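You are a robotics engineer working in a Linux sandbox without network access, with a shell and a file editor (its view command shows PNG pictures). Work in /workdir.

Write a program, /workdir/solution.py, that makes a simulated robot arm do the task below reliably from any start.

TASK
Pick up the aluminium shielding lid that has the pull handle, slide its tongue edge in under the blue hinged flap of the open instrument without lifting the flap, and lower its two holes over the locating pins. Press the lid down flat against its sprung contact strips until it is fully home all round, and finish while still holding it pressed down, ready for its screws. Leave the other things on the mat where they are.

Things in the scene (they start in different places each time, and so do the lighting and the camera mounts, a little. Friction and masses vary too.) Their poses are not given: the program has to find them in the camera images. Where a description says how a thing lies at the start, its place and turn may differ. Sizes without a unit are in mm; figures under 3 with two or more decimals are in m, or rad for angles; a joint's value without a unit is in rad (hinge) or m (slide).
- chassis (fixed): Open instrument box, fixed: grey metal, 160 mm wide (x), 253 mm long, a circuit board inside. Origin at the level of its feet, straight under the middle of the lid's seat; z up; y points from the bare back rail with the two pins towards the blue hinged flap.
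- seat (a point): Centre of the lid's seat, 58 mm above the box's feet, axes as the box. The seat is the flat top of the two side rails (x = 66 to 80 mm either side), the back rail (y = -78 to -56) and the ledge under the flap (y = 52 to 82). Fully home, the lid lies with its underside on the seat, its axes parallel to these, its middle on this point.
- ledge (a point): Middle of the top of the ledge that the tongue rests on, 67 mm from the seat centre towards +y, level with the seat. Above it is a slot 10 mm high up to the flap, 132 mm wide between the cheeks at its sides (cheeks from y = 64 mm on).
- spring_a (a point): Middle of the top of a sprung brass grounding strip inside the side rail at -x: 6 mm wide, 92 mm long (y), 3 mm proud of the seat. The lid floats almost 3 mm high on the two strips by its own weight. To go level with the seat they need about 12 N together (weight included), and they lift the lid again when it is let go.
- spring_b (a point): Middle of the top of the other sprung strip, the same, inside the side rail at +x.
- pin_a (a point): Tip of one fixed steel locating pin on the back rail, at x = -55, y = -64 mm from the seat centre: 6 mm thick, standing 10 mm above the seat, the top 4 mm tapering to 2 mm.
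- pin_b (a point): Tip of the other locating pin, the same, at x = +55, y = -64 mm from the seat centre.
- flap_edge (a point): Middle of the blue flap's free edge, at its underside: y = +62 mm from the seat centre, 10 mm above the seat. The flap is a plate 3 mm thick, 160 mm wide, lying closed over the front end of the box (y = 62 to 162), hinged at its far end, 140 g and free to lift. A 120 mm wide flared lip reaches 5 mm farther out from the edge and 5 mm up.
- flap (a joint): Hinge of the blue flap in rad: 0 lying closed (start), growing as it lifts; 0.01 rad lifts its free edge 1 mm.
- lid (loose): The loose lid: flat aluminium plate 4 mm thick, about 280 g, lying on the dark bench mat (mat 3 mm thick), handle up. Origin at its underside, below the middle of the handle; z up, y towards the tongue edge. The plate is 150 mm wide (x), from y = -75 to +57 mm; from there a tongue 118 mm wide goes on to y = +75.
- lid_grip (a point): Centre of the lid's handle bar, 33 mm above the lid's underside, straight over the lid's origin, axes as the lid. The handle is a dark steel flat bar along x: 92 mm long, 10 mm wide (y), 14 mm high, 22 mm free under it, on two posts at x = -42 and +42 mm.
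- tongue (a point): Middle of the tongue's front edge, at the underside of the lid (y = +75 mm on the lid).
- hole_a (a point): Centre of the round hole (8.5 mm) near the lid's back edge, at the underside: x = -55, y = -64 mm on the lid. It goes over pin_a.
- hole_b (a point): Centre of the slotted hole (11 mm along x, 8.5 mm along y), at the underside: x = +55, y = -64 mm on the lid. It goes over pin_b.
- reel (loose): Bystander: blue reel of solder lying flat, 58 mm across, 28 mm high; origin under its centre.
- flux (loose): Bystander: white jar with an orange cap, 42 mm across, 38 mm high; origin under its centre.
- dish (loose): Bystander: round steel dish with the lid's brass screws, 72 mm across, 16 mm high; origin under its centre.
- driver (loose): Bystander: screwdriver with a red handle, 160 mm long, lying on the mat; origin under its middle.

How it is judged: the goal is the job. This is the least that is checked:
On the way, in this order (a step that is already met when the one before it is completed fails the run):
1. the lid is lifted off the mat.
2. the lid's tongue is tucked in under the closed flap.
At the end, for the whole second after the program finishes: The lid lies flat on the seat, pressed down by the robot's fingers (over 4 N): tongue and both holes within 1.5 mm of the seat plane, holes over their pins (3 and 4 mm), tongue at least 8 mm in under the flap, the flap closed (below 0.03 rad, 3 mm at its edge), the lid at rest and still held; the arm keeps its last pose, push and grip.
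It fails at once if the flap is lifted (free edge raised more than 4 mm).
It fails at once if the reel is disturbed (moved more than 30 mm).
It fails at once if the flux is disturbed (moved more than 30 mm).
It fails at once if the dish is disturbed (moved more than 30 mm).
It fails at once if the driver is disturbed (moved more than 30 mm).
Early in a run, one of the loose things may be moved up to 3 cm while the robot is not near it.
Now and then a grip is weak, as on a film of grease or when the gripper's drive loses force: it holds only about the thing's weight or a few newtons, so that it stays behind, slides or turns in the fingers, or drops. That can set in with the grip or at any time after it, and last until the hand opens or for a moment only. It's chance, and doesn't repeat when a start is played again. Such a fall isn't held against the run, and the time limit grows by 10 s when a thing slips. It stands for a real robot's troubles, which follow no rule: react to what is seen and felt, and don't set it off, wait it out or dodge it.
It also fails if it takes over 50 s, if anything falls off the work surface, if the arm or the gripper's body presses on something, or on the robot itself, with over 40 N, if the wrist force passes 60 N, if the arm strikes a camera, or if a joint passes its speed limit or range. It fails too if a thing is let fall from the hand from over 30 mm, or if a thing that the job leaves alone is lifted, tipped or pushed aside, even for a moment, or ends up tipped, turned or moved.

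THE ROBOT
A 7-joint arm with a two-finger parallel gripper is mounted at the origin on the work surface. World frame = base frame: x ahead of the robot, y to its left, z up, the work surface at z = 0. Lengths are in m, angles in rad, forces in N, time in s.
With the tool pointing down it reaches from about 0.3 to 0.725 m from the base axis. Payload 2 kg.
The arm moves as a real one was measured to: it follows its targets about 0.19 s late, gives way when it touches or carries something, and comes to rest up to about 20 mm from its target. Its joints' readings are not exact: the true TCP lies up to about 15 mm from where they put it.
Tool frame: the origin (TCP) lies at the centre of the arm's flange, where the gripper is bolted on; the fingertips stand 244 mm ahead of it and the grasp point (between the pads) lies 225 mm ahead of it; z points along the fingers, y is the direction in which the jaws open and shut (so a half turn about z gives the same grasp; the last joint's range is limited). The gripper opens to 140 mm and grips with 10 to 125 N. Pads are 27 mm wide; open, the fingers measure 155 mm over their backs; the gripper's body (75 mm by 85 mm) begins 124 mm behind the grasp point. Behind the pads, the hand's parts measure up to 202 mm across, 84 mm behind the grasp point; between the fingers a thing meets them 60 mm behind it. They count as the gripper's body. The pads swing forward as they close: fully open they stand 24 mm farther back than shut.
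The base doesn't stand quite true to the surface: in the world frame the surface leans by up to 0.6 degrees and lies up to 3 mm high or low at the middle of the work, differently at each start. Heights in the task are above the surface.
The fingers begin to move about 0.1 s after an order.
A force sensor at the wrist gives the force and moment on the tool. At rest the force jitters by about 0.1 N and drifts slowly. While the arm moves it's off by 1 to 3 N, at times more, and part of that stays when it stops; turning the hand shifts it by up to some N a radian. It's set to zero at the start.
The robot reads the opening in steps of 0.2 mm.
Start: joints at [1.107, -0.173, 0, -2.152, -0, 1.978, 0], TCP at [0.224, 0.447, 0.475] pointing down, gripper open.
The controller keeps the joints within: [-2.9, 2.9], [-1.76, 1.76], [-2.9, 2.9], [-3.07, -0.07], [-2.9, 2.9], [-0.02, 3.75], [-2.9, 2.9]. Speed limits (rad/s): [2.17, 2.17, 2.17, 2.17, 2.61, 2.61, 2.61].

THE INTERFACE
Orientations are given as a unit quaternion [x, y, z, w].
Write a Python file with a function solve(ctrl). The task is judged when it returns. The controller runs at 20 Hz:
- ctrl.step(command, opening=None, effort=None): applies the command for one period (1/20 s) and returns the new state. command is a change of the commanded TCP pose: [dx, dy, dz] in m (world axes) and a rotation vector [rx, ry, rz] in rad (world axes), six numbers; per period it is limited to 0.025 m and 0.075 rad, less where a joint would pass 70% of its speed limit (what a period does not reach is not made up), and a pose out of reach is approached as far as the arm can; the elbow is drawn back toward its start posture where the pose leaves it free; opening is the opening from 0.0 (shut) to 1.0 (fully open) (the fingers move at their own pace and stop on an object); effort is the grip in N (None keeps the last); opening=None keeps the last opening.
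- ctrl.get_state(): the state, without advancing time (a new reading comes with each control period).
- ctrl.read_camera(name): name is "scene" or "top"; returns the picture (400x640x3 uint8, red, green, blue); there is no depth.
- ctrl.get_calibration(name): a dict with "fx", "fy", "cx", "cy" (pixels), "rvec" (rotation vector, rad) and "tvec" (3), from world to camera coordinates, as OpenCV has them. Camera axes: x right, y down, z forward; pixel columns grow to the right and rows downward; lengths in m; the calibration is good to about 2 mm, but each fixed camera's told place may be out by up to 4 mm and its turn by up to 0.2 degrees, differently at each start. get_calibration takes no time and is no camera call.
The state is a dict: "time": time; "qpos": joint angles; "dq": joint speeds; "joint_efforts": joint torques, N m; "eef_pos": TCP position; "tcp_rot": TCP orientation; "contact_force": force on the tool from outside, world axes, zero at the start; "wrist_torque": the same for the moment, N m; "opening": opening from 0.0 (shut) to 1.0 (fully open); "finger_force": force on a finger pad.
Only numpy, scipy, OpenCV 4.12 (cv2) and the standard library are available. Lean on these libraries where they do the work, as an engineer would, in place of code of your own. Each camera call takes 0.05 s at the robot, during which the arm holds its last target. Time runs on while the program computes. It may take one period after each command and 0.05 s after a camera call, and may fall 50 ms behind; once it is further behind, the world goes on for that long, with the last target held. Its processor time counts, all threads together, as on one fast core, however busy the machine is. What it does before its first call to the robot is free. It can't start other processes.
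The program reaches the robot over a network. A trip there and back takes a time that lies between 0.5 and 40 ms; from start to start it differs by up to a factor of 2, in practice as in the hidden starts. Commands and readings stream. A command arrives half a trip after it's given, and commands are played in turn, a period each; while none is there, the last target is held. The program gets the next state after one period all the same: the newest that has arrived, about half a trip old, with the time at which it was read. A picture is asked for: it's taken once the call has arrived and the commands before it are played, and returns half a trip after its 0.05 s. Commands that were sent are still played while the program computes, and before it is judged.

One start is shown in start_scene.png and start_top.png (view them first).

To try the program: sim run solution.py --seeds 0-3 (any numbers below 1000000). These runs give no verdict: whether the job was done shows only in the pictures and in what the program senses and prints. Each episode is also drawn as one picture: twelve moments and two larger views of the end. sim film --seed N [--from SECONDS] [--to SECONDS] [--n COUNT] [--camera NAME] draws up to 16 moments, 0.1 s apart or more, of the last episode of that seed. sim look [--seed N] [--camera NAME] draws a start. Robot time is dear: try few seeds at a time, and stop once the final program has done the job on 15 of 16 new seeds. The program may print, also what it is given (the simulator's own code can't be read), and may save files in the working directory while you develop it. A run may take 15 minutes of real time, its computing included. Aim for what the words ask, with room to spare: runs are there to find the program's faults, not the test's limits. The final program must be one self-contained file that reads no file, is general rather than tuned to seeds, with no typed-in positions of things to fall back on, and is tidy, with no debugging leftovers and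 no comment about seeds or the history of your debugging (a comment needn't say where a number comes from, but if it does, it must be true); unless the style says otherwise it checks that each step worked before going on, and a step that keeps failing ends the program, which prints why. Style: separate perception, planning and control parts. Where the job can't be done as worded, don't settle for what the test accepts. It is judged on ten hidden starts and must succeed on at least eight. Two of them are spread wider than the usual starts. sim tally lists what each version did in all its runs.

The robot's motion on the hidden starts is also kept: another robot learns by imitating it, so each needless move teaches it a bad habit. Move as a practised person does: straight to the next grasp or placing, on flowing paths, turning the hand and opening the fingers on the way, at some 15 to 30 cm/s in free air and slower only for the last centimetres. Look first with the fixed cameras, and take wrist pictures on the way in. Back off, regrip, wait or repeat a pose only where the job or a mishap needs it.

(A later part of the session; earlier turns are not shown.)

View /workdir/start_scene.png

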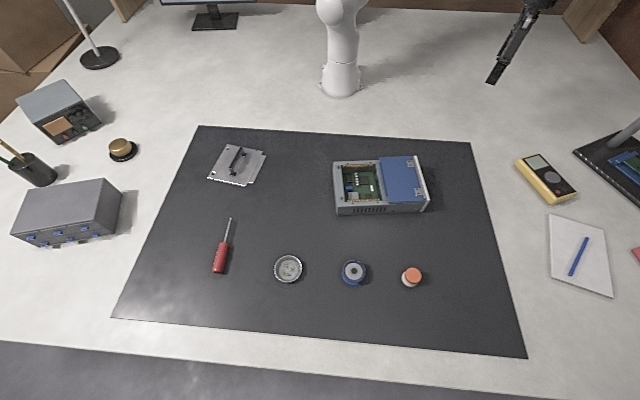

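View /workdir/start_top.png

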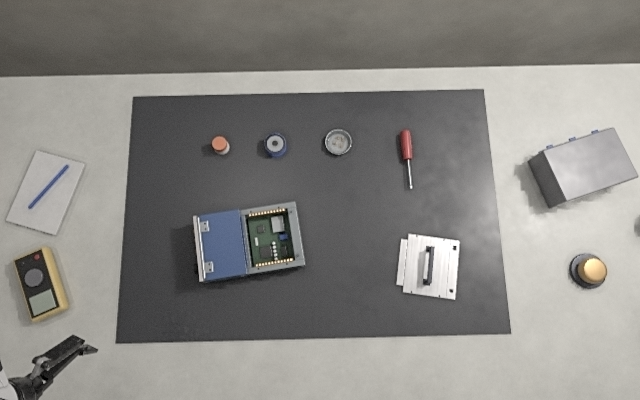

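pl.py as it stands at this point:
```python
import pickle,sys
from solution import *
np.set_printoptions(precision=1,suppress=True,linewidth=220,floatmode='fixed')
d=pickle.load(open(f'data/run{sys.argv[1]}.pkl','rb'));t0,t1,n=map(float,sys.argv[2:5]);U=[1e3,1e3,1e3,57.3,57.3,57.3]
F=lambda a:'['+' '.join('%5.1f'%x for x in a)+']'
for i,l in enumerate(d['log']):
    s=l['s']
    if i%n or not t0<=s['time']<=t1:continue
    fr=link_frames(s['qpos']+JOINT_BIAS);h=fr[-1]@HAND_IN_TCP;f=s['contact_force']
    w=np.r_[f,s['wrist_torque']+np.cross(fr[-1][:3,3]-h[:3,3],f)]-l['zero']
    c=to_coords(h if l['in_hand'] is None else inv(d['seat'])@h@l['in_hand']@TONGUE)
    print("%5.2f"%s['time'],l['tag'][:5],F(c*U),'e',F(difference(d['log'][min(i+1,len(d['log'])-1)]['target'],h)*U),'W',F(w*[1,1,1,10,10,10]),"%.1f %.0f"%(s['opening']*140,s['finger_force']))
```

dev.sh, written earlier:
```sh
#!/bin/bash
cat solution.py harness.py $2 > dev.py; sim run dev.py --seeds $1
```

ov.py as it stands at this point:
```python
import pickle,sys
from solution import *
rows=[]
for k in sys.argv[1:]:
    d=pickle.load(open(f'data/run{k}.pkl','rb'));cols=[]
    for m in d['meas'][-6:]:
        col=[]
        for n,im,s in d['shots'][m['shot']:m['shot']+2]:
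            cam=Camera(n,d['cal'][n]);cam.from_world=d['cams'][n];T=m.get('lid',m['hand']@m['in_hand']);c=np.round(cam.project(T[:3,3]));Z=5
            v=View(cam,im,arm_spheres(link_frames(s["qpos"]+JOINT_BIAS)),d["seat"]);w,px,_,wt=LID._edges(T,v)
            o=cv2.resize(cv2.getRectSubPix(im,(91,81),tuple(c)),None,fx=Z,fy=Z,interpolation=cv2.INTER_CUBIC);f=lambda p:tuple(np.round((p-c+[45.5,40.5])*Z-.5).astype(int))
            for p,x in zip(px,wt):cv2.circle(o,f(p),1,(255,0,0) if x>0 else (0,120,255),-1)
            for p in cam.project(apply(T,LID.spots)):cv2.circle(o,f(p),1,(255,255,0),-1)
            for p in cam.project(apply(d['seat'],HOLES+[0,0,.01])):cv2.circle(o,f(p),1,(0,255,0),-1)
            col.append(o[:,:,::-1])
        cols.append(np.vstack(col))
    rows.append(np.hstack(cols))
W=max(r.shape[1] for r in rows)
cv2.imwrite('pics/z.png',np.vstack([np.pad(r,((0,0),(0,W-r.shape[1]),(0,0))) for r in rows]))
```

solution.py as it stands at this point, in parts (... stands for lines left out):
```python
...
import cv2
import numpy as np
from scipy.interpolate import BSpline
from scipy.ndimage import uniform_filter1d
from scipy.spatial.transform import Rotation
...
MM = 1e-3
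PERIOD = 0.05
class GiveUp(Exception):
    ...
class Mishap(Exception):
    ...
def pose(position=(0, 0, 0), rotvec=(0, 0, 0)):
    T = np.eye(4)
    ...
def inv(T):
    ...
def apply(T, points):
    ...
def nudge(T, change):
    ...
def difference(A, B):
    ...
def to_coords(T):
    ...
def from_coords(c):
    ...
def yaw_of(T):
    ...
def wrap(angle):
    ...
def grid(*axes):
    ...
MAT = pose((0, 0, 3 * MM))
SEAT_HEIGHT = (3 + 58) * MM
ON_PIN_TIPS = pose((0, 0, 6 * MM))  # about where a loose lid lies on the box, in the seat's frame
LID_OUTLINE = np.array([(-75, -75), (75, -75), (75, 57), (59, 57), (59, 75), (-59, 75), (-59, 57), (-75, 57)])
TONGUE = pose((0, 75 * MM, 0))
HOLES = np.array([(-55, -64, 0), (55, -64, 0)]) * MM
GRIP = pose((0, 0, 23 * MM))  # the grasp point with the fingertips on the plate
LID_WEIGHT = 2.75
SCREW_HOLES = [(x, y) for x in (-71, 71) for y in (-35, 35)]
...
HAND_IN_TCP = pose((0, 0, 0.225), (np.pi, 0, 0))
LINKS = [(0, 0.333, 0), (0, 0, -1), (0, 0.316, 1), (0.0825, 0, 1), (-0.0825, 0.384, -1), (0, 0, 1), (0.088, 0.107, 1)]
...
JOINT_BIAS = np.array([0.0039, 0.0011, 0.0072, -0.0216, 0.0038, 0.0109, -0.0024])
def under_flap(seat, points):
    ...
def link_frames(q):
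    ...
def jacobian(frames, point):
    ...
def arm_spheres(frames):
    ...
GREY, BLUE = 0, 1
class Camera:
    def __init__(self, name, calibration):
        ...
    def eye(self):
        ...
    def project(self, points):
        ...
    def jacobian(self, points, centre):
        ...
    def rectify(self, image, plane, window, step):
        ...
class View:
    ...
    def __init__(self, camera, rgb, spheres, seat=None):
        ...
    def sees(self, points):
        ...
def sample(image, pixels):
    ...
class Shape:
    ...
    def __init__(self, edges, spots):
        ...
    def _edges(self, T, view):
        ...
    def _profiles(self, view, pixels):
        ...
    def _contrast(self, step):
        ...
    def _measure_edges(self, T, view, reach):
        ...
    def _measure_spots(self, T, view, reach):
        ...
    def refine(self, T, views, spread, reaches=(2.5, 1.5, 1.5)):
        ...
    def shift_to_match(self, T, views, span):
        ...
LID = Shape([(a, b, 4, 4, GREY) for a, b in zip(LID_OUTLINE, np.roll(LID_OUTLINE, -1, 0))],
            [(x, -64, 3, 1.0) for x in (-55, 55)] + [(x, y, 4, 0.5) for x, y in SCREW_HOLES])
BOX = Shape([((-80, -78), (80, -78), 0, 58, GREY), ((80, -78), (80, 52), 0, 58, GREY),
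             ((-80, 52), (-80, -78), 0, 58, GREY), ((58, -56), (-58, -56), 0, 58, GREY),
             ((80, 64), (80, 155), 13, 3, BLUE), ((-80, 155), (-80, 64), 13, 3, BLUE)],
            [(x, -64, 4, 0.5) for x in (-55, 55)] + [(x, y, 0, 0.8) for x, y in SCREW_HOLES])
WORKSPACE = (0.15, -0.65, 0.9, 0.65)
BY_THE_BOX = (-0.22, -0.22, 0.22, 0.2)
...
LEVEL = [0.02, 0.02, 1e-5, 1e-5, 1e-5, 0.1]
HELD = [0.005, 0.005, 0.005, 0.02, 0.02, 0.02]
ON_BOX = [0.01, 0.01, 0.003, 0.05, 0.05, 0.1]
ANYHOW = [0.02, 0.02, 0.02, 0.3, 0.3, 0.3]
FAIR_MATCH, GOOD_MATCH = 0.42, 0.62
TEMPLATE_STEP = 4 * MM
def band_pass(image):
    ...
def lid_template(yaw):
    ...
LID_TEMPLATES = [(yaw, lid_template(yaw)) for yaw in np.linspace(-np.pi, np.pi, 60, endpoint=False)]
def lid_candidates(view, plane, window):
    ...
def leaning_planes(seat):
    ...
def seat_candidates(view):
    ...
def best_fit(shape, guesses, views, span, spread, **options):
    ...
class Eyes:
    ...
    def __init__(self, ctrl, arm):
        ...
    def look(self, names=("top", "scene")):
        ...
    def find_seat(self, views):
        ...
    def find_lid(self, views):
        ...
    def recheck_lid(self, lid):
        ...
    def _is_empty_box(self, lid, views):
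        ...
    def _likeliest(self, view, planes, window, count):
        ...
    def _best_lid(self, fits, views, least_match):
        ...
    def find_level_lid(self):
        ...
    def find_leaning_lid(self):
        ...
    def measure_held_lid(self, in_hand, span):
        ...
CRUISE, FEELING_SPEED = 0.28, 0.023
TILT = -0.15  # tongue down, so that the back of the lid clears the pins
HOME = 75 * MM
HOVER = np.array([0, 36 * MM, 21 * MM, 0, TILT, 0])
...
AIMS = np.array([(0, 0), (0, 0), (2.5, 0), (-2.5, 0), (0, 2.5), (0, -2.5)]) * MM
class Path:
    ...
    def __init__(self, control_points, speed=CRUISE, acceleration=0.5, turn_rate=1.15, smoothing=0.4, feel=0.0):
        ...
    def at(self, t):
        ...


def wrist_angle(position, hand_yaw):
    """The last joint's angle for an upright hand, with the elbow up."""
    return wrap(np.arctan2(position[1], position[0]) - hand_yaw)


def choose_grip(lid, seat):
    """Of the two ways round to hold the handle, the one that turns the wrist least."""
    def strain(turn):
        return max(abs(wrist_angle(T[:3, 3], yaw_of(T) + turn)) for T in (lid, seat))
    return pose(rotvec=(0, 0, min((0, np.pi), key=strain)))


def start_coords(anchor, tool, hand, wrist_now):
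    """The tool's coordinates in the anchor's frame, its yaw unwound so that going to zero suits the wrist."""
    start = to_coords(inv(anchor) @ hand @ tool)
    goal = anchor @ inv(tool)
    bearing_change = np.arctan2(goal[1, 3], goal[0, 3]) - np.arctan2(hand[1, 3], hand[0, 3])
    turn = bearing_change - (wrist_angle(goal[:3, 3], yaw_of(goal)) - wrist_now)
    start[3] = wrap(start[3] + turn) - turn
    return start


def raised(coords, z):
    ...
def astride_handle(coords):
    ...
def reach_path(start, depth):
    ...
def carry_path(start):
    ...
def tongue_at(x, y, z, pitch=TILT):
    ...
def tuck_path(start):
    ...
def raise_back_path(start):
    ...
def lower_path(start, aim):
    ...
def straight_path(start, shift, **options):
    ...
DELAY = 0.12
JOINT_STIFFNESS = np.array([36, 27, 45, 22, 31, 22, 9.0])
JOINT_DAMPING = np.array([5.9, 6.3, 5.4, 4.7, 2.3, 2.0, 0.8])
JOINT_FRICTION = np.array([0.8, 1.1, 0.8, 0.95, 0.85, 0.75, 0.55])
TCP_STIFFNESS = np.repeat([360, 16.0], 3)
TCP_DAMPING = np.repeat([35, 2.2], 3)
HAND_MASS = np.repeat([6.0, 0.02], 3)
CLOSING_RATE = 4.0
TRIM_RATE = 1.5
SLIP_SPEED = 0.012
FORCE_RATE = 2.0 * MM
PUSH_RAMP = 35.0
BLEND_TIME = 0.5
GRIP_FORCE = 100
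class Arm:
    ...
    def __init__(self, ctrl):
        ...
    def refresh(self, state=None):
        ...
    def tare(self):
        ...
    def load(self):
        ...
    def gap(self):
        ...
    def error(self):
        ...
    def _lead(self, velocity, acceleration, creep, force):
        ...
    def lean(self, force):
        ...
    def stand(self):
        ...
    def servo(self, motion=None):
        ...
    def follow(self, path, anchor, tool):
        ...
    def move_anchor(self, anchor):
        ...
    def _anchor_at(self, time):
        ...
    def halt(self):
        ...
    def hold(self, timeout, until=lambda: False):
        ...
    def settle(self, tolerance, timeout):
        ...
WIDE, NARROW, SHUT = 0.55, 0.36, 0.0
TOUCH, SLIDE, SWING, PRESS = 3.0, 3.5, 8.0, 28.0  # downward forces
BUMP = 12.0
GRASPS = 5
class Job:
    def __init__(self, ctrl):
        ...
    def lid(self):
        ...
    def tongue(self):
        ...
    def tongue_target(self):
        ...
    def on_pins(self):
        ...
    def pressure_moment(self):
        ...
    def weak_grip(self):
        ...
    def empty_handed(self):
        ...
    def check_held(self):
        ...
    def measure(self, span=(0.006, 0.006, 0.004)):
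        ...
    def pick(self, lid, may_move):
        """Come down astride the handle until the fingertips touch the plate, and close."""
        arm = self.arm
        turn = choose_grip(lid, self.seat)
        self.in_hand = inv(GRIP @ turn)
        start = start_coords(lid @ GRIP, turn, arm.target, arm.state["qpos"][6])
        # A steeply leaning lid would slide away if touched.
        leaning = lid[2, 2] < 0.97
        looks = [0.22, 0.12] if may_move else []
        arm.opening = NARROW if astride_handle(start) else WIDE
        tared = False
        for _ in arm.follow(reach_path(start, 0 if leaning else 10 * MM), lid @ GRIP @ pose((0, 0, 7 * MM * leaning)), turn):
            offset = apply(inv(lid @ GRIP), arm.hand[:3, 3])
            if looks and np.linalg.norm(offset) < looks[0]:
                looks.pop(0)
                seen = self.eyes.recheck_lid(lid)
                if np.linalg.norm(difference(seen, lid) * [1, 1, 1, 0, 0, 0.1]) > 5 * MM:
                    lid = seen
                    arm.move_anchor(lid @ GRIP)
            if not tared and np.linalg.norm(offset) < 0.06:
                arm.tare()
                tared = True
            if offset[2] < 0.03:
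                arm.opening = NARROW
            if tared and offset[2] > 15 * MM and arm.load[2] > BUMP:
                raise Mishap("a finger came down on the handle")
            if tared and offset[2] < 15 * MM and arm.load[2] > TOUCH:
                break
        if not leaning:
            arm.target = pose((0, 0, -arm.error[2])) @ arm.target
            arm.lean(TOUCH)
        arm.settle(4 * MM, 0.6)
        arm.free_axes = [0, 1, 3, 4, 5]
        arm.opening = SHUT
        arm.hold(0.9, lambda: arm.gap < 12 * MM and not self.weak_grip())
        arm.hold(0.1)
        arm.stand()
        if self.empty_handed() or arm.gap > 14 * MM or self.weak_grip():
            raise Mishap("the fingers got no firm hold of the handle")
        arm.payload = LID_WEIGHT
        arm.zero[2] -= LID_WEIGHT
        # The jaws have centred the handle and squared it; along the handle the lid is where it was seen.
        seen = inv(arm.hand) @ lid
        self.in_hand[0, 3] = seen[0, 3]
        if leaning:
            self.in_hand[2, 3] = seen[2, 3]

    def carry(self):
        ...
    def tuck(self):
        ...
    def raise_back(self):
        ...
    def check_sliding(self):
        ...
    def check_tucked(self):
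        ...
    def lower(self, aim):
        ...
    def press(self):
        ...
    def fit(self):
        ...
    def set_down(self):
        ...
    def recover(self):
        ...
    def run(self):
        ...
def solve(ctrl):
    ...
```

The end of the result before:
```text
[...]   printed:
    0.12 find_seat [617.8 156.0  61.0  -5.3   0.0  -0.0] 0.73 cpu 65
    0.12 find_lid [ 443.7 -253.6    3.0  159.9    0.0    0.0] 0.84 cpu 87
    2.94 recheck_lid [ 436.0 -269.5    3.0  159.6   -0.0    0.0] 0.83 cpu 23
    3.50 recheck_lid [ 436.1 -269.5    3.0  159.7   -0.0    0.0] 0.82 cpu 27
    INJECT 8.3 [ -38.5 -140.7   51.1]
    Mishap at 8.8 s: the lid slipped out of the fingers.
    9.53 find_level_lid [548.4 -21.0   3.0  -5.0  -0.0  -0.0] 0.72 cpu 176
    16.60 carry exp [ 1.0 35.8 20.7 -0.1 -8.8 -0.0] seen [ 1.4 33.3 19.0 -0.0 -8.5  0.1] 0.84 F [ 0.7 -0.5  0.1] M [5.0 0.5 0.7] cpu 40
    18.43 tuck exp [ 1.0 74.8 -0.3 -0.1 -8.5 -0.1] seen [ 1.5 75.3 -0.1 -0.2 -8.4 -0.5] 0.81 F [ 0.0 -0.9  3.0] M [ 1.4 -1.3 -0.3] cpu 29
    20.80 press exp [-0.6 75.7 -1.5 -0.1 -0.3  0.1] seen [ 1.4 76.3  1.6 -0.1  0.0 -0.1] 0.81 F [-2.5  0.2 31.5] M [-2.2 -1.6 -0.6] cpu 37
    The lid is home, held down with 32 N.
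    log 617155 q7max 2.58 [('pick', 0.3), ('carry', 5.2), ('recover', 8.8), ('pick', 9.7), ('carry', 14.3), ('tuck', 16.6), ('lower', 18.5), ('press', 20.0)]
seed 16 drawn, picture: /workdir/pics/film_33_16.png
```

```bash
cd /workdir; python3 pl.py 494089 4.2 6.5 2; python3 - <<'E'
s=open('solution.py').read()
def rep(a,b):
    global s
    assert s.count(a)==1,a
    s=s.replace(a,b)
def span(a,b,new):
    global s
    i=s.index(a);j=s.index(b,i) if b else len(s);s=s[:i]+new+s[j:]
span("def choose_grip","def start_coords",'''def choose_grip(lid, seat, wrist_now):
    """Of the two ways round to hold the handle, the one that turns the wrist least and spares its limits."""
    def cost(turn):
        at_lid, at_seat = (wrist_angle(T[:3, 3], yaw_of(T) + turn) for T in (lid, seat))
        return abs(at_lid - wrist_now) + abs(at_seat - at_lid) + 30 * max(0, abs(at_lid) - 2.75, abs(at_seat) - 2.65)
    return pose(rotvec=(0, 0, min((0, np.pi), key=cost)))


''')
rep("choose_grip(lid, self.seat)",'choose_grip(lid, self.seat, arm.state["qpos"][6])')
rep('''                    arm.move_anchor(lid @ GRIP)
''','''                    arm.move_anchor(lid @ GRIP)
                    looks = looks or [np.linalg.norm(offset) / 2]
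''')
open('solution.py','w').write(s)
E
cat > inj_pin.py <<'E'

AIMS[0]=(0,-.0065)
E
cat > inj_lean.py <<'E'

_c=Job.carry;_n=[0]
def carry(s):
    if _n[0]: return _c(s)
    _n[0]=1;a=s.arm;st=start_coords(s.seat,s.in_hand,a.target,a.state['qpos'][6]);th=.5
    # lower edge on the mat, plate on the box's back edge
    T=pose((.01,-.078,.003),(th,0,0))@pose((0,.075-.058/np.sin(th),0),(0,0,0));g=to_coords(T)
    for _ in a.follow(Path([st,raised(st,.05),raised(g,.05),raised(g,g[2]+.03),g],feel=.01),s.seat,s.in_hand):pass
    a.opening=NARROW;a.hold(.5);a.payload=0
    c=to_coords(a.target)
    for _ in a.follow(straight_path(c,a.target[:3,2]*.08),np.eye(4),np.eye(4)):pass
    raise Mishap('injected lean')
Job.carry=carry
E
cat > inj_weak.py <<'E'

_I=dict(on=0)
def inject(j,ph,k):
    if _I['on']==0 and ph=='tuck' and j.tongue()[1]>.06:_I['on']=1;print('INJECT weak',j.arm.time)
    if _I['on']==1 and k['opening']>0:_I['on']=2
    return dict(k,effort=10) if _I['on']==1 else k
E
./dev.sh 17-17 inj_pin.py; ./dev.sh 18-18 inj_lean.py; ./dev.sh 19-19 inj_weak.py
```

```text
 4.31 pick [457.9 -304.0 115.9 -163.7  -0.9  -0.5] e [  0.7   0.6   1.6  -0.7  -0.8   1.7] W [ -1.2  -2.1  -0.6   4.5  -4.2  -0.4] 77.1 0
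 4.41 pick [458.6 -307.2  99.0 -164.3  -0.7  -0.6] e [  0.5   3.1  -0.2  -0.5  -0.8   2.0] W [ -1.6  -2.9   1.1   5.8  -3.5  -0.2] 77.1 0
 4.51 pick [463.9 -305.1  83.8 -164.1  -0.3  -0.2] e [ -1.7   3.6  -1.4  -0.2  -0.3   1.8] W [ -2.1  -2.1   0.2   4.6  -4.9  -0.2] 77.1 0
 4.61 pick [470.1 -298.6  69.5 -163.4  -0.1   0.0] e [ -2.1   2.1  -1.0  -0.1  -0.0   1.2] W [  0.0   1.0   0.4  -1.1  -0.2  -0.0] 77.1 0
 4.71 pick [475.7 -292.1  57.1 -162.7   0.0   0.1] e [ -1.3   1.0   0.1   0.0   0.1   0.5] W [  1.2   1.8  -0.2  -2.4   2.2   0.1] 77.1 0
 4.81 pick [479.1 -288.1  47.0 -162.3   0.1   0.0] e [ -0.2   0.8   1.3   0.0   0.0   0.1] W [  1.1   1.6  -0.2  -1.8   1.7   0.1] 77.1 0
 4.91 pick [479.8 -287.1  39.5 -162.2   0.0  -0.0] e [  0.1   0.6   2.3   0.0   0.0   0.0] W [  1.4   1.0  -0.4  -1.1   2.7   0.0] 71.1 0
 5.01 pick [479.4 -287.6  34.8 -162.3   0.0   0.0] e [  0.5   1.1   2.5   0.0   0.0   0.1] W [  0.7   1.0   0.5  -1.4   1.3   0.1] 50.8 0
 5.11 pick [479.1 -288.1  32.1 -162.4  -0.0   0.1] e [  0.8   1.6   2.0  -0.0   0.0   0.2] W [  0.4   0.5   0.8  -0.4   1.1   0.1] 50.4 0
 5.21 pick [479.2 -288.1  30.7 -162.4  -0.0   0.1] e [  0.7   1.6   1.0  -0.1   0.1   0.2] W [  0.7   0.5   0.6  -0.4   1.6   0.2] 50.4 0
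 5.31 pick [479.7 -287.5  29.4 -162.4  -0.0   0.1] e [  0.2   1.0  -0.0  -0.1   0.1   0.2] W [  0.7   0.7   0.6  -0.6   1.5   0.1] 50.4 0
 5.41 pick [480.3 -286.6  27.7 -162.3  -0.1   0.1] e [ -0.4   0.1  -0.6  -0.1   0.1   0.1] W [  0.8   0.6   0.6  -0.2   1.5   0.1] 50.4 0
 5.51 pick [480.4 -285.8  25.6 -162.2  -0.1   0.2] e [ -0.5  -0.6  -0.8  -0.1   0.1   0.0] W [  0.6   0.9   0.8  -1.0   1.1   0.0] 50.4 0
 5.61 pick [480.1 -285.7  23.2 -162.2  -0.1   0.2] e [ -0.2  -0.8  -0.7  -0.2   0.1   0.0] W [  0.4   1.0  -0.1  -1.3   0.7   0.0] 50.4 0
 5.71 pick [479.8 -286.3  20.8 -162.3  -0.1   0.2] e [  0.0  -0.2  -0.6  -0.2   0.1   0.1] W [  0.5   0.6   0.8  -0.6   1.0   0.0] 50.4 0
 5.81 pick [479.7 -287.1  19.1 -162.4  -0.0   0.1] e [  0.2   0.6  -0.8  -0.1   0.1   0.2] W [ -0.4   1.3   2.9  -0.3  -0.8   0.0] 50.4 1
 5.91 pick [480.0 -287.3  19.1 -162.4   0.1   0.1] e [ -0.1   0.8  -2.1   0.1   0.1   0.2] W [ -0.6   0.8   2.9  -0.3   0.7  -0.1] 50.4 1
 6.01 pick [480.1 -287.2  19.0 -162.4   0.1   0.1] e [ -0.3   0.7   0.0   0.1   0.1   0.2] W [ -1.2   0.8   5.9  -1.4   2.0   0.2] 50.4 3
 6.11 pick [480.3 -288.2  19.6 -162.5   0.2   0.2] e [ -0.5   1.7  -0.5   0.1   0.2   0.3] W [ -0.7   1.3   7.8   1.5   0.3   0.9] 44.5 4
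 6.21 pick [479.7 -288.2  20.9 -162.6   0.1   0.0] e [  0.2   1.7  -1.9   0.1   0.0   0.4] W [  0.7   0.9   4.1  -1.9   1.2   0.2] 19.8 2
 6.31 pick [479.7 -287.8  21.5 -162.5   0.2  -0.1] e [  0.2   1.3  -2.5   0.2  -0.0   0.3] W [ -1.2   0.5  10.9  -2.8   2.3  -1.0] 6.8 102
 6.41 carry [128.8 -429.6 -62.4 -146.9   0.1  -0.0] e [  0.0   0.0  -0.0  -0.0   0.0   0.0] W [  0.9   1.7   6.5  -0.7   0.1   0.1] 6.8 101
seed 17: ran (14.82 s, 0.08 s of it while the program computed)
  peaks (forces smoothed over 0.04 s; joint_speed as a share of its limit): {'wrist_N': 31.98, 'joint_speed': 0.69}
  printed:
    0.12 find_seat [547.3 -39.3  61.0  -4.5   0.0  -0.0] 0.8 cpu 49
    0.12 find_lid [ 411.0 -281.2    3.0   64.3   -0.0   -0.0] 0.87 cpu 72
    2.97 recheck_lid [ 412.9 -279.9    3.0   64.2   -0.0   -0.0] 0.8 cpu 22
    3.53 recheck_lid [ 413.6 -296.7    3.0   64.1   -0.0   -0.0] 0.77 cpu 21
    3.84 recheck_lid [ 413.3 -296.7    3.0   64.2   -0.0   -0.0] 0.77 cpu 22
    8.27 carry exp [ 1.1 35.0 20.5 -0.5 -8.8 -0.1] seen [-4.8 36.9 21.5 -0.3 -8.1 -0.4] 0.84 F [ 0.3 -1.5  0.1] M [ 7.4  1.8 -0.1] cpu 38
    10.09 tuck exp [ 0.7 74.5  1.5 -0.0 -8.7 -0.3] seen [ 1.3 74.2  1.2 -0.0 -8.2 -0.3] 0.83 F [-0.5 -0.6  3.6] M [ 2.7 -1.5  0.0] cpu 32
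    13.52 press exp [-0.3 72.0 -0.4 -0.3  0.2 -0.4] seen [-2.3 72.2 -1.7  0.2  0.5 -0.1] 0.74 F [-3.2  2.1 31.8] M [5.0 1.0 2.8] cpu 35
    The lid is home, held down with 32 N.
    log 547039 q7max 1.87 [('pick', 0.3), ('carry', 5.5), ('tuck', 8.3), ('lower', 10.1), ('press', 11.7)]
seed 17 drawn, picture: /workdir/pics/film_34_17.png
1 run
seed 18: ran (45.54 s, 1.75 s of it while the program computed)
  peaks (forces smoothed over 0.04 s; joint_speed as a share of its limit): {'wrist_N': 31.08, 'joint_speed': 0.55}
  printed:
    0.12 find_seat [595.9  44.1  61.0 -14.4   0.0  -0.0] 0.71 cpu 52
    0.12 find_lid [ 540.2 -209.7    3.0  -25.7    0.0   -0.0] 0.89 cpu 72
    2.94 recheck_lid [ 544.4 -180.5    3.0  -26.2    0.0   -0.0] 0.77 cpu 19
    3.46 recheck_lid [ 544.2 -180.6    3.0  -26.2    0.0   -0.0] 0.73 cpu 28
    Mishap at 9.6 s: injected lean.
    10.14 find_level_lid None 0.12 cpu 159
    12.58 find_leaning_lid [572.4 -94.2  34.5 -14.0  24.2  -1.4] 0.34 cpu 1782
    19.21 carry exp [ 3.0 34.4 19.9 -0.5 -8.7  0.1] seen [ 0.1 34.6 17.1 -0.2 -9.8  0.7] 0.85 F [-0.3 -0.3  1.0] M [12.1 -4.8 -1.7] cpu 36
    20.99 tuck exp [ 0.7 75.1 -0.4 -0.1 -8.6 -0.2] seen [ 1.3 75.5 -0.6 -0.1 -8.1 -0.1] 0.82 F [-0.8 -0.5  3.4] M [ 1.8 -1.6  0.4] cpu 31
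    23.52 press exp [-1.2 75.6 -1.4  0.2 -0.5  0.0] seen [ 0.8 75.7  3.8 -0.1 -0.7  0.5] 0.78 F [-2.8 -0.5 29.4] M [-5.2 -3.4 -0.8] cpu 32
    The lid is not home; lifting its back for another try.
    25.05 raise_back exp [ 0.6 74.8  4.6  0.0 -8.8 -0.1] seen [-0.9 73.6 -0.9  0.3 -8.7 -0.2] 0.79 F [ 0.0 -0.6  1.8] M [ 2.6 -1.0  0.1] cpu 30
    27.48 press exp [-1.1 75.3 -1.4  0.1 -0.3  0.1] seen [-0.1 75.8  4.4 -0.1 -0.5  0.6] 0.77 F [-3.8  1.2 32.0] M [-4.5 -1.6  0.2] cpu 39
    The lid is not home; lifting its back for another try.
    29.26 raise_back exp [ 0.7 74.7  4.6  0.0 -8.8 -0.1] seen [-0.1 73.4 -0.6  0.1 -8.4 -0.6] 0.77 F [-0.4 -0.4  1.8] M [ 1.9 -1.2  0.3] cpu 33
    31.83 press exp [ 0.3 74.5 -1.2 -0.0 -0.4  0.2] seen [ 1.4 75.1  4.2 -0.2 -0.5  0.5] 0.79 F [-3.5  0.4 30.2] M [-2.6 -1.5 -1.5] cpu 25
    The lid is not home; lifting its back for another try.
    33.37 raise_back exp [ 3.5 75.6  4.7  0.0 -8.7 -0.3] seen [ 2.0 74.2 -0.5  0.3 -8.6 -0.8] 0.79 F [-0.3 -0.4  2.1] M [ 1.4 -0.7  0.2] cpu 28
    35.94 press exp [-2.6 74.6 -1.4  0.2 -0.5  0.0] seen [-1.2 75.4  3.6 -0.1 -0.7  0.5] 0.77 F [-2.0 -0.3 29.3] M [-2.3 -3.4 -1.3] cpu 29
    The lid is not home; lifting its back for another try.
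    37.42 raise_back exp [-2.4 74.9  4.7  0.1 -8.8  0.1] seen [-3.7 73.6 -0.3  0.5 -8.8 -0.3] 0.78 F [-0.1 -0.2  2.0] M [ 2.1 -0.1  0.2] cpu 51
    40.05 press exp [-1.5 74.9 -1.3  0.1 -0.6  0.2] seen [ 0.1 75.4  4.1 -0.3 -0.5  0.6] 0.76 F [-3.5  0.3 29.7] M [-4.6 -2.5 -2.2] cpu 29
    The lid is not home; lifting its back for another try.
    41.67 raise_back exp [ 1.9 77.1  4.7  0.0 -8.6 -0.2] seen [ 0.8 75.7 -1.5  0.3 -8.7 -0.4] 0.78 F [-0.2 -0.1  1.9] M [ 2.2 -0.9  0.4] cpu 33
    44.10 press exp [ 0.1 73.0 -2.0 -0.2 -0.4  0.1] seen [ 0.2 73.0  2.8  0.3 -0.3  0.1] 0.77 F [-2.1  1.0 31.4] M [-3.0 -0.7 -0.1] cpu 44
    The lid is home, held down with 31 N.
    log 595044 q7max 0.55 [('pick', 0.3), ('-', 5.2), ('recover', 9.6), ('pick', 14.0), ('carry', 16.9), ('tuck', 19.3), ('lower', 21.0), ('press', 22.5), ('raise_back', 23.6), ('lower', 25.1), ('press', 26.6), ('raise_back', 27.5), ('lower', 29.3), ('press', 30.8), ('raise_back', 31.9), ('lower', 33.4), ('press', 34.9), ('raise_back', 36.0), ('lower', 37.5), ('press', 39.0), ('raise_back', 40.1), ('lower', 41.7), ('press', 43.3)]
seed 18 drawn, picture: /workdir/pics/film_35_18.png
1 run
seed 19: ran (16.66 s, 0.12 s of it while the program computed)
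  peaks (forces smoothed over 0.04 s; joint_speed as a share of its limit): {'wrist_N': 27.4, 'joint_speed': 0.39}
  printed:
    0.12 find_seat [512.6 156.0  61.0 -15.0   0.0   0.0] 0.81 cpu 56
    0.12 find_lid [ 396.3 -363.9    3.0  104.4   -0.0   -0.0] 0.81 cpu 76
    3.31 recheck_lid [ 397.4 -365.2    3.0  104.4   -0.0   -0.0] 0.81 cpu 26
    3.83 recheck_lid [ 416.1 -353.2    3.0  104.2   -0.0   -0.0] 0.81 cpu 27
    4.20 recheck_lid [ 415.8 -353.2    3.0  104.3   -0.0   -0.0] 0.8 cpu 21
    11.13 carry exp [-0.2 34.3 20.1  0.5 -8.9  0.1] seen [-5.2 38.3 19.2  1.4 -9.0  1.0] 0.81 F [-0.5  1.6  0.0] M [ 0.9 -3.7  0.3] cpu 44
    INJECT weak 12.0833
    12.92 tuck exp [ 0.5 74.8 -1.1  0.0 -8.7 -0.1] seen [ 3.2 73.2  0.2 -0.5 -8.6 -0.5] 0.83 F [-0.2 -0.7  3.9] M [ 2.2  0.5 -0.1] cpu 34
    15.35 press exp [-0.8 74.8 -0.4  0.0 -0.3  0.1] seen [ 1.5 75.8  1.0 -0.1 -0.0  0.4] 0.68 F [-0.8 -1.9 30.4] M [-1.6 -0.1 -0.5] cpu 32
    The lid is home, held down with 30 N.
    log 512156 q7max 2.56 [('pick', 0.3), ('carry', 5.8), ('tuck', 11.2), ('lower', 13.0), ('press', 14.5)]
seed 19 drawn, picture: /workdir/pics/film_36_19.png
1 run
```

```bash
cd /workdir; python3 pl.py 547039 10.1 13.5 2;  python3 pl.py 512156 12 15.5 6; python3 - <<'E'
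s=open('ov.py').read().replace("d['meas'][-6:]","d['meas'][1:4]").replace("Z=5","Z=6")
open('ov2.py','w').write(s)
E
python3 ov2.py 595044 547039
```

View /workdir/pics/z.png

```text
10.19 lower [  1.3  74.2   1.2  -0.1  -8.2  -0.3] e [ -0.4   1.5  -0.6   0.1   0.2   0.0] W [ -0.4  -0.7   3.4   2.2  -2.6  -0.1] 6.8 100
10.29 lower [  1.1  74.4   1.1  -0.2  -8.1  -0.3] e [ -0.1   1.3  -0.4  -0.0   0.2   0.1] W [ -0.3  -0.2   4.4   2.2  -2.8  -0.2] 6.8 100
10.39 lower [  1.1  73.6   0.0  -0.3  -8.1  -0.2] e [ -0.1   1.5   0.7   0.0   0.2   0.3] W [ -1.8   0.8  10.7   8.3  -3.1   1.3] 6.8 100
10.49 lower [  1.1  73.7   0.2  -0.3  -7.8  -0.2] e [ -0.2   0.2   0.7  -0.2   0.1   0.3] W [ -0.2   1.0   7.8   6.5  -3.7   0.7] 6.8 102
10.59 lower [  0.8  73.0   0.4  -0.5  -7.4  -0.0] e [ -0.1  -1.2   0.6  -0.3   0.0   0.4] W [  0.6   0.8   6.6   5.1  -3.2   0.2] 6.8 103
10.69 lower [  0.7  72.3   0.2  -0.4  -6.8  -0.0] e [ -0.3  -2.3   0.8  -0.3   0.0   0.4] W [ -1.4   0.7   8.9   6.2  -3.9   0.9] 6.8 102
10.79 lower [  0.8  72.1   0.2  -0.3  -6.2  -0.0] e [ -0.6  -3.2   0.8  -0.2   0.0   0.3] W [ -1.1   0.9   8.8   4.5  -3.2   0.8] 6.8 102
10.89 lower [  0.7  71.9   0.2  -0.2  -5.5  -0.0] e [ -0.7  -3.3   0.7  -0.2   0.1   0.2] W [ -1.5   0.6   9.1   5.1  -4.1   1.0] 6.8 102
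10.99 lower [  0.7  71.8   0.2  -0.1  -4.8  -0.1] e [ -0.8  -3.2   0.6  -0.1   0.1   0.1] W [ -0.8   0.9   8.3   4.2  -3.6   0.8] 6.8 102
11.09 lower [  0.7  71.8   0.3  -0.1  -4.1  -0.1] e [ -0.8  -3.2   0.5  -0.1   0.1   0.1] W [ -0.0   1.8   8.3   2.6  -2.0   0.7] 6.8 102
11.19 lower [  0.7  71.8   0.4  -0.1  -3.4  -0.1] e [ -0.8  -3.2   0.4  -0.1   0.1   0.1] W [  0.4   1.5   7.1   2.9  -2.3   0.4] 6.8 103
11.29 lower [  0.6  71.7   0.5  -0.1  -2.6  -0.1] e [ -0.6  -3.1   0.3  -0.0   0.1   0.1] W [  0.8   1.6   7.2   2.5  -1.6   0.2] 6.8 103
11.39 lower [  0.6  71.8   0.7  -0.1  -1.9  -0.1] e [ -0.6  -3.3  -0.0  -0.0   0.1   0.1] W [ -0.1   1.3   8.1   2.9  -1.7   0.2] 6.8 102
11.49 lower [  0.4  72.1   0.8  -0.1  -1.3  -0.0] e [ -0.5  -3.5  -0.1   0.0   0.0   0.1] W [ -0.0   1.2   8.7   2.3  -2.1   0.1] 6.8 102
11.59 lower [  0.4  72.1   1.0  -0.2  -0.7   0.0] e [ -0.5  -3.6  -0.3   0.0  -0.0   0.2] W [  0.6   1.4   7.7   1.4  -1.6   0.0] 6.8 101
11.69 press [  0.3  72.1   1.3  -0.1  -0.3   0.0] e [ -0.4  -3.5  -0.4  -0.2  -0.1   0.1] W [  0.6   1.4   7.3   1.1  -1.8   0.0] 6.8 101
11.79 press [  0.3  72.1   1.4  -0.1  -0.2   0.0] e [ -0.4  -3.4  -0.3  -0.3  -0.1   0.1] W [  0.7   1.7   7.0   0.8  -1.7   0.1] 6.8 101
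11.89 press [ -0.1  72.1   0.7  -0.1  -0.2   0.1] e [ -0.0  -3.5   0.5  -0.2  -0.2   0.1] W [  1.5   0.8  11.9   1.7  -2.6   0.2] 6.8 101
11.99 press [ -0.2  71.9   0.0  -0.2  -0.2   0.2] e [  0.1  -3.3   1.1  -0.2  -0.3   0.2] W [ -2.2   1.4  19.7   5.8  -3.4   0.5] 6.8 103
12.09 press [ -0.4  71.9  -0.1  -0.2  -0.2   0.2] e [  0.3  -3.3   1.2  -0.1  -0.4   0.2] W [ -2.1   1.3  21.1   4.9  -4.5   0.4] 6.8 103
12.19 press [ -0.5  71.9  -0.3  -0.2  -0.2   0.2] e [  0.4  -3.3   1.4  -0.0  -0.5   0.2] W [ -0.8   1.1  21.8   5.0  -5.9   0.3] 6.8 103
12.29 press [ -0.7  71.8  -0.8  -0.2  -0.2   0.2] e [  0.6  -3.2   1.9   0.1  -0.7   0.2] W [ -4.7   2.2  32.9   7.7  -5.6   0.3] 6.8 106
12.39 press [ -0.7  71.8  -0.9  -0.2  -0.2   0.1] e [  0.7  -3.2   2.0   0.2  -0.8   0.2] W [ -4.8   2.3  33.3   7.7  -6.1   0.5] 6.8 105
12.49 press [ -0.7  71.8  -0.8  -0.2  -0.2   0.1] e [  0.6  -3.2   1.9   0.3  -0.9   0.2] W [ -3.3   1.7  29.3   6.7  -6.6   0.6] 6.8 105
12.59 press [ -0.6  71.8  -0.8  -0.2  -0.2   0.1] e [  0.6  -3.2   1.9   0.4  -1.1   0.2] W [ -3.0   1.7  28.7   6.7  -6.6   0.8] 6.8 105
12.69 press [ -0.7  71.8  -0.8  -0.2  -0.2   0.1] e [  0.7  -3.2   1.9   0.5  -1.2   0.2] W [ -2.9   2.1  28.9   6.3  -6.6   0.9] 6.8 105
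12.79 press [ -0.6  71.8  -0.7  -0.3  -0.1   0.1] e [  0.7  -3.2   1.9   0.5  -1.4   0.2] W [ -2.3   1.8  28.7   6.6  -7.2   1.2] 6.8 105
12.89 press [ -0.6  71.8  -0.7  -0.3  -0.1   0.1] e [  0.7  -3.2   1.9   0.6  -1.6   0.3] W [ -1.9   1.9  28.1   6.1  -7.7   1.6] 6.8 105
12.99 press [ -0.5  71.9  -0.7  -0.4  -0.1   0.1] e [  0.7  -3.2   1.9   0.7  -1.7   0.3] W [ -2.5   1.9  28.9   6.1  -6.8   2.1] 6.8 105
13.09 press [ -0.4  71.9  -0.7  -0.4  -0.0  -0.0] e [  0.7  -3.2   2.0   0.7  -1.7   0.4] W [ -2.2   2.1  29.3   5.4  -4.9   2.6] 6.8 105
13.19 press [ -0.4  71.9  -0.6  -0.4   0.0  -0.1] e [  0.7  -3.2   2.0   0.7  -1.8   0.4] W [ -0.3   1.8  26.9   4.5  -5.4   2.4] 6.8 105
13.29 press [ -0.3  72.0  -0.5  -0.4   0.1  -0.1] e [  0.6  -3.2   2.0   0.7  -1.8   0.4] W [ -2.6   2.1  30.5   4.8  -2.4   2.5] 6.8 107
13.39 press [ -0.2  72.0  -0.6  -0.4   0.1  -0.4] e [  0.6  -3.3   2.0   0.8  -1.6   0.4] W [ -2.0   2.0  30.7   4.8   0.8   2.8] 6.8 106
12.03 tuck [ -1.8  57.7   2.4   0.2  -8.5   0.1] e [  1.3  -1.2   0.4  -0.1  -0.0  -0.2] W [  0.2  -0.8  -0.4   0.5   1.0  -0.1] 6.8 100
12.33 tuck [ -0.7  70.8  -1.0   0.1  -8.4  -0.0] e [  0.4  -1.0   2.2  -0.1   0.1  -0.1] W [  0.2  -0.9   3.6   1.4   0.6   0.1] 8.0 66
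12.63 tuck [  0.4  74.8  -1.0   0.0  -8.6  -0.0] e [ -0.2   0.9   1.9   0.0   0.0  -0.0] W [  0.0  -1.1   3.2   1.6   1.0  -0.0] 8.0 66
13.07 lower [  3.2  73.3   0.2  -0.6  -8.6  -0.5] e [ -0.1   1.2   2.0   0.1   0.1  -0.0] W [  0.4  -0.9   4.1   1.4   0.3  -0.1] 8.0 66
13.37 lower [  3.3  73.2  -0.9  -0.8  -7.8  -0.0] e [ -1.0   1.9   3.2  -0.1  -0.1   0.5] W [ -0.7  -1.4   9.3   2.7  -1.3  -0.1] 8.0 67
13.67 lower [  3.0  73.4  -0.7  -0.5  -5.8  -0.1] e [ -1.9   2.1   2.9   0.1   0.1   0.5] W [  0.1  -1.9   8.0   0.9  -2.4  -0.7] 8.0 69
13.97 lower [  1.9  74.9  -0.2  -0.2  -3.6  -0.1] e [ -1.5   0.5   2.4   0.1   0.1   0.2] W [  0.5  -1.6   8.4  -0.4  -1.3  -0.6] 8.0 66
14.27 lower [  0.6  75.2   0.3  -0.1  -1.5  -0.1] e [ -0.5  -0.2   1.7   0.2   0.1   0.0] W [  1.1  -1.6   8.5  -1.5   1.0  -1.1] 8.0 66
14.57 press [  0.3  75.3   1.5   0.0  -0.2  -0.1] e [ -0.3  -0.2   1.1  -0.2   0.2  -0.0] W [  1.2  -1.5   8.5  -1.6  -0.2  -1.1] 8.0 66
14.87 press [ -0.5  74.9  -0.1   0.0  -0.3   0.1] e [  0.5  -0.0   2.5  -0.2  -0.0  -0.0] W [ -1.7  -1.7  22.7  -2.1   0.5  -0.3] 8.0 68
15.17 press [ -0.8  74.7  -0.4   0.0  -0.3   0.1] e [  0.8   0.1   2.8  -0.3  -0.1  -0.0] W [ -0.7  -1.8  30.3  -1.5   0.2  -0.5] 8.0 69
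```

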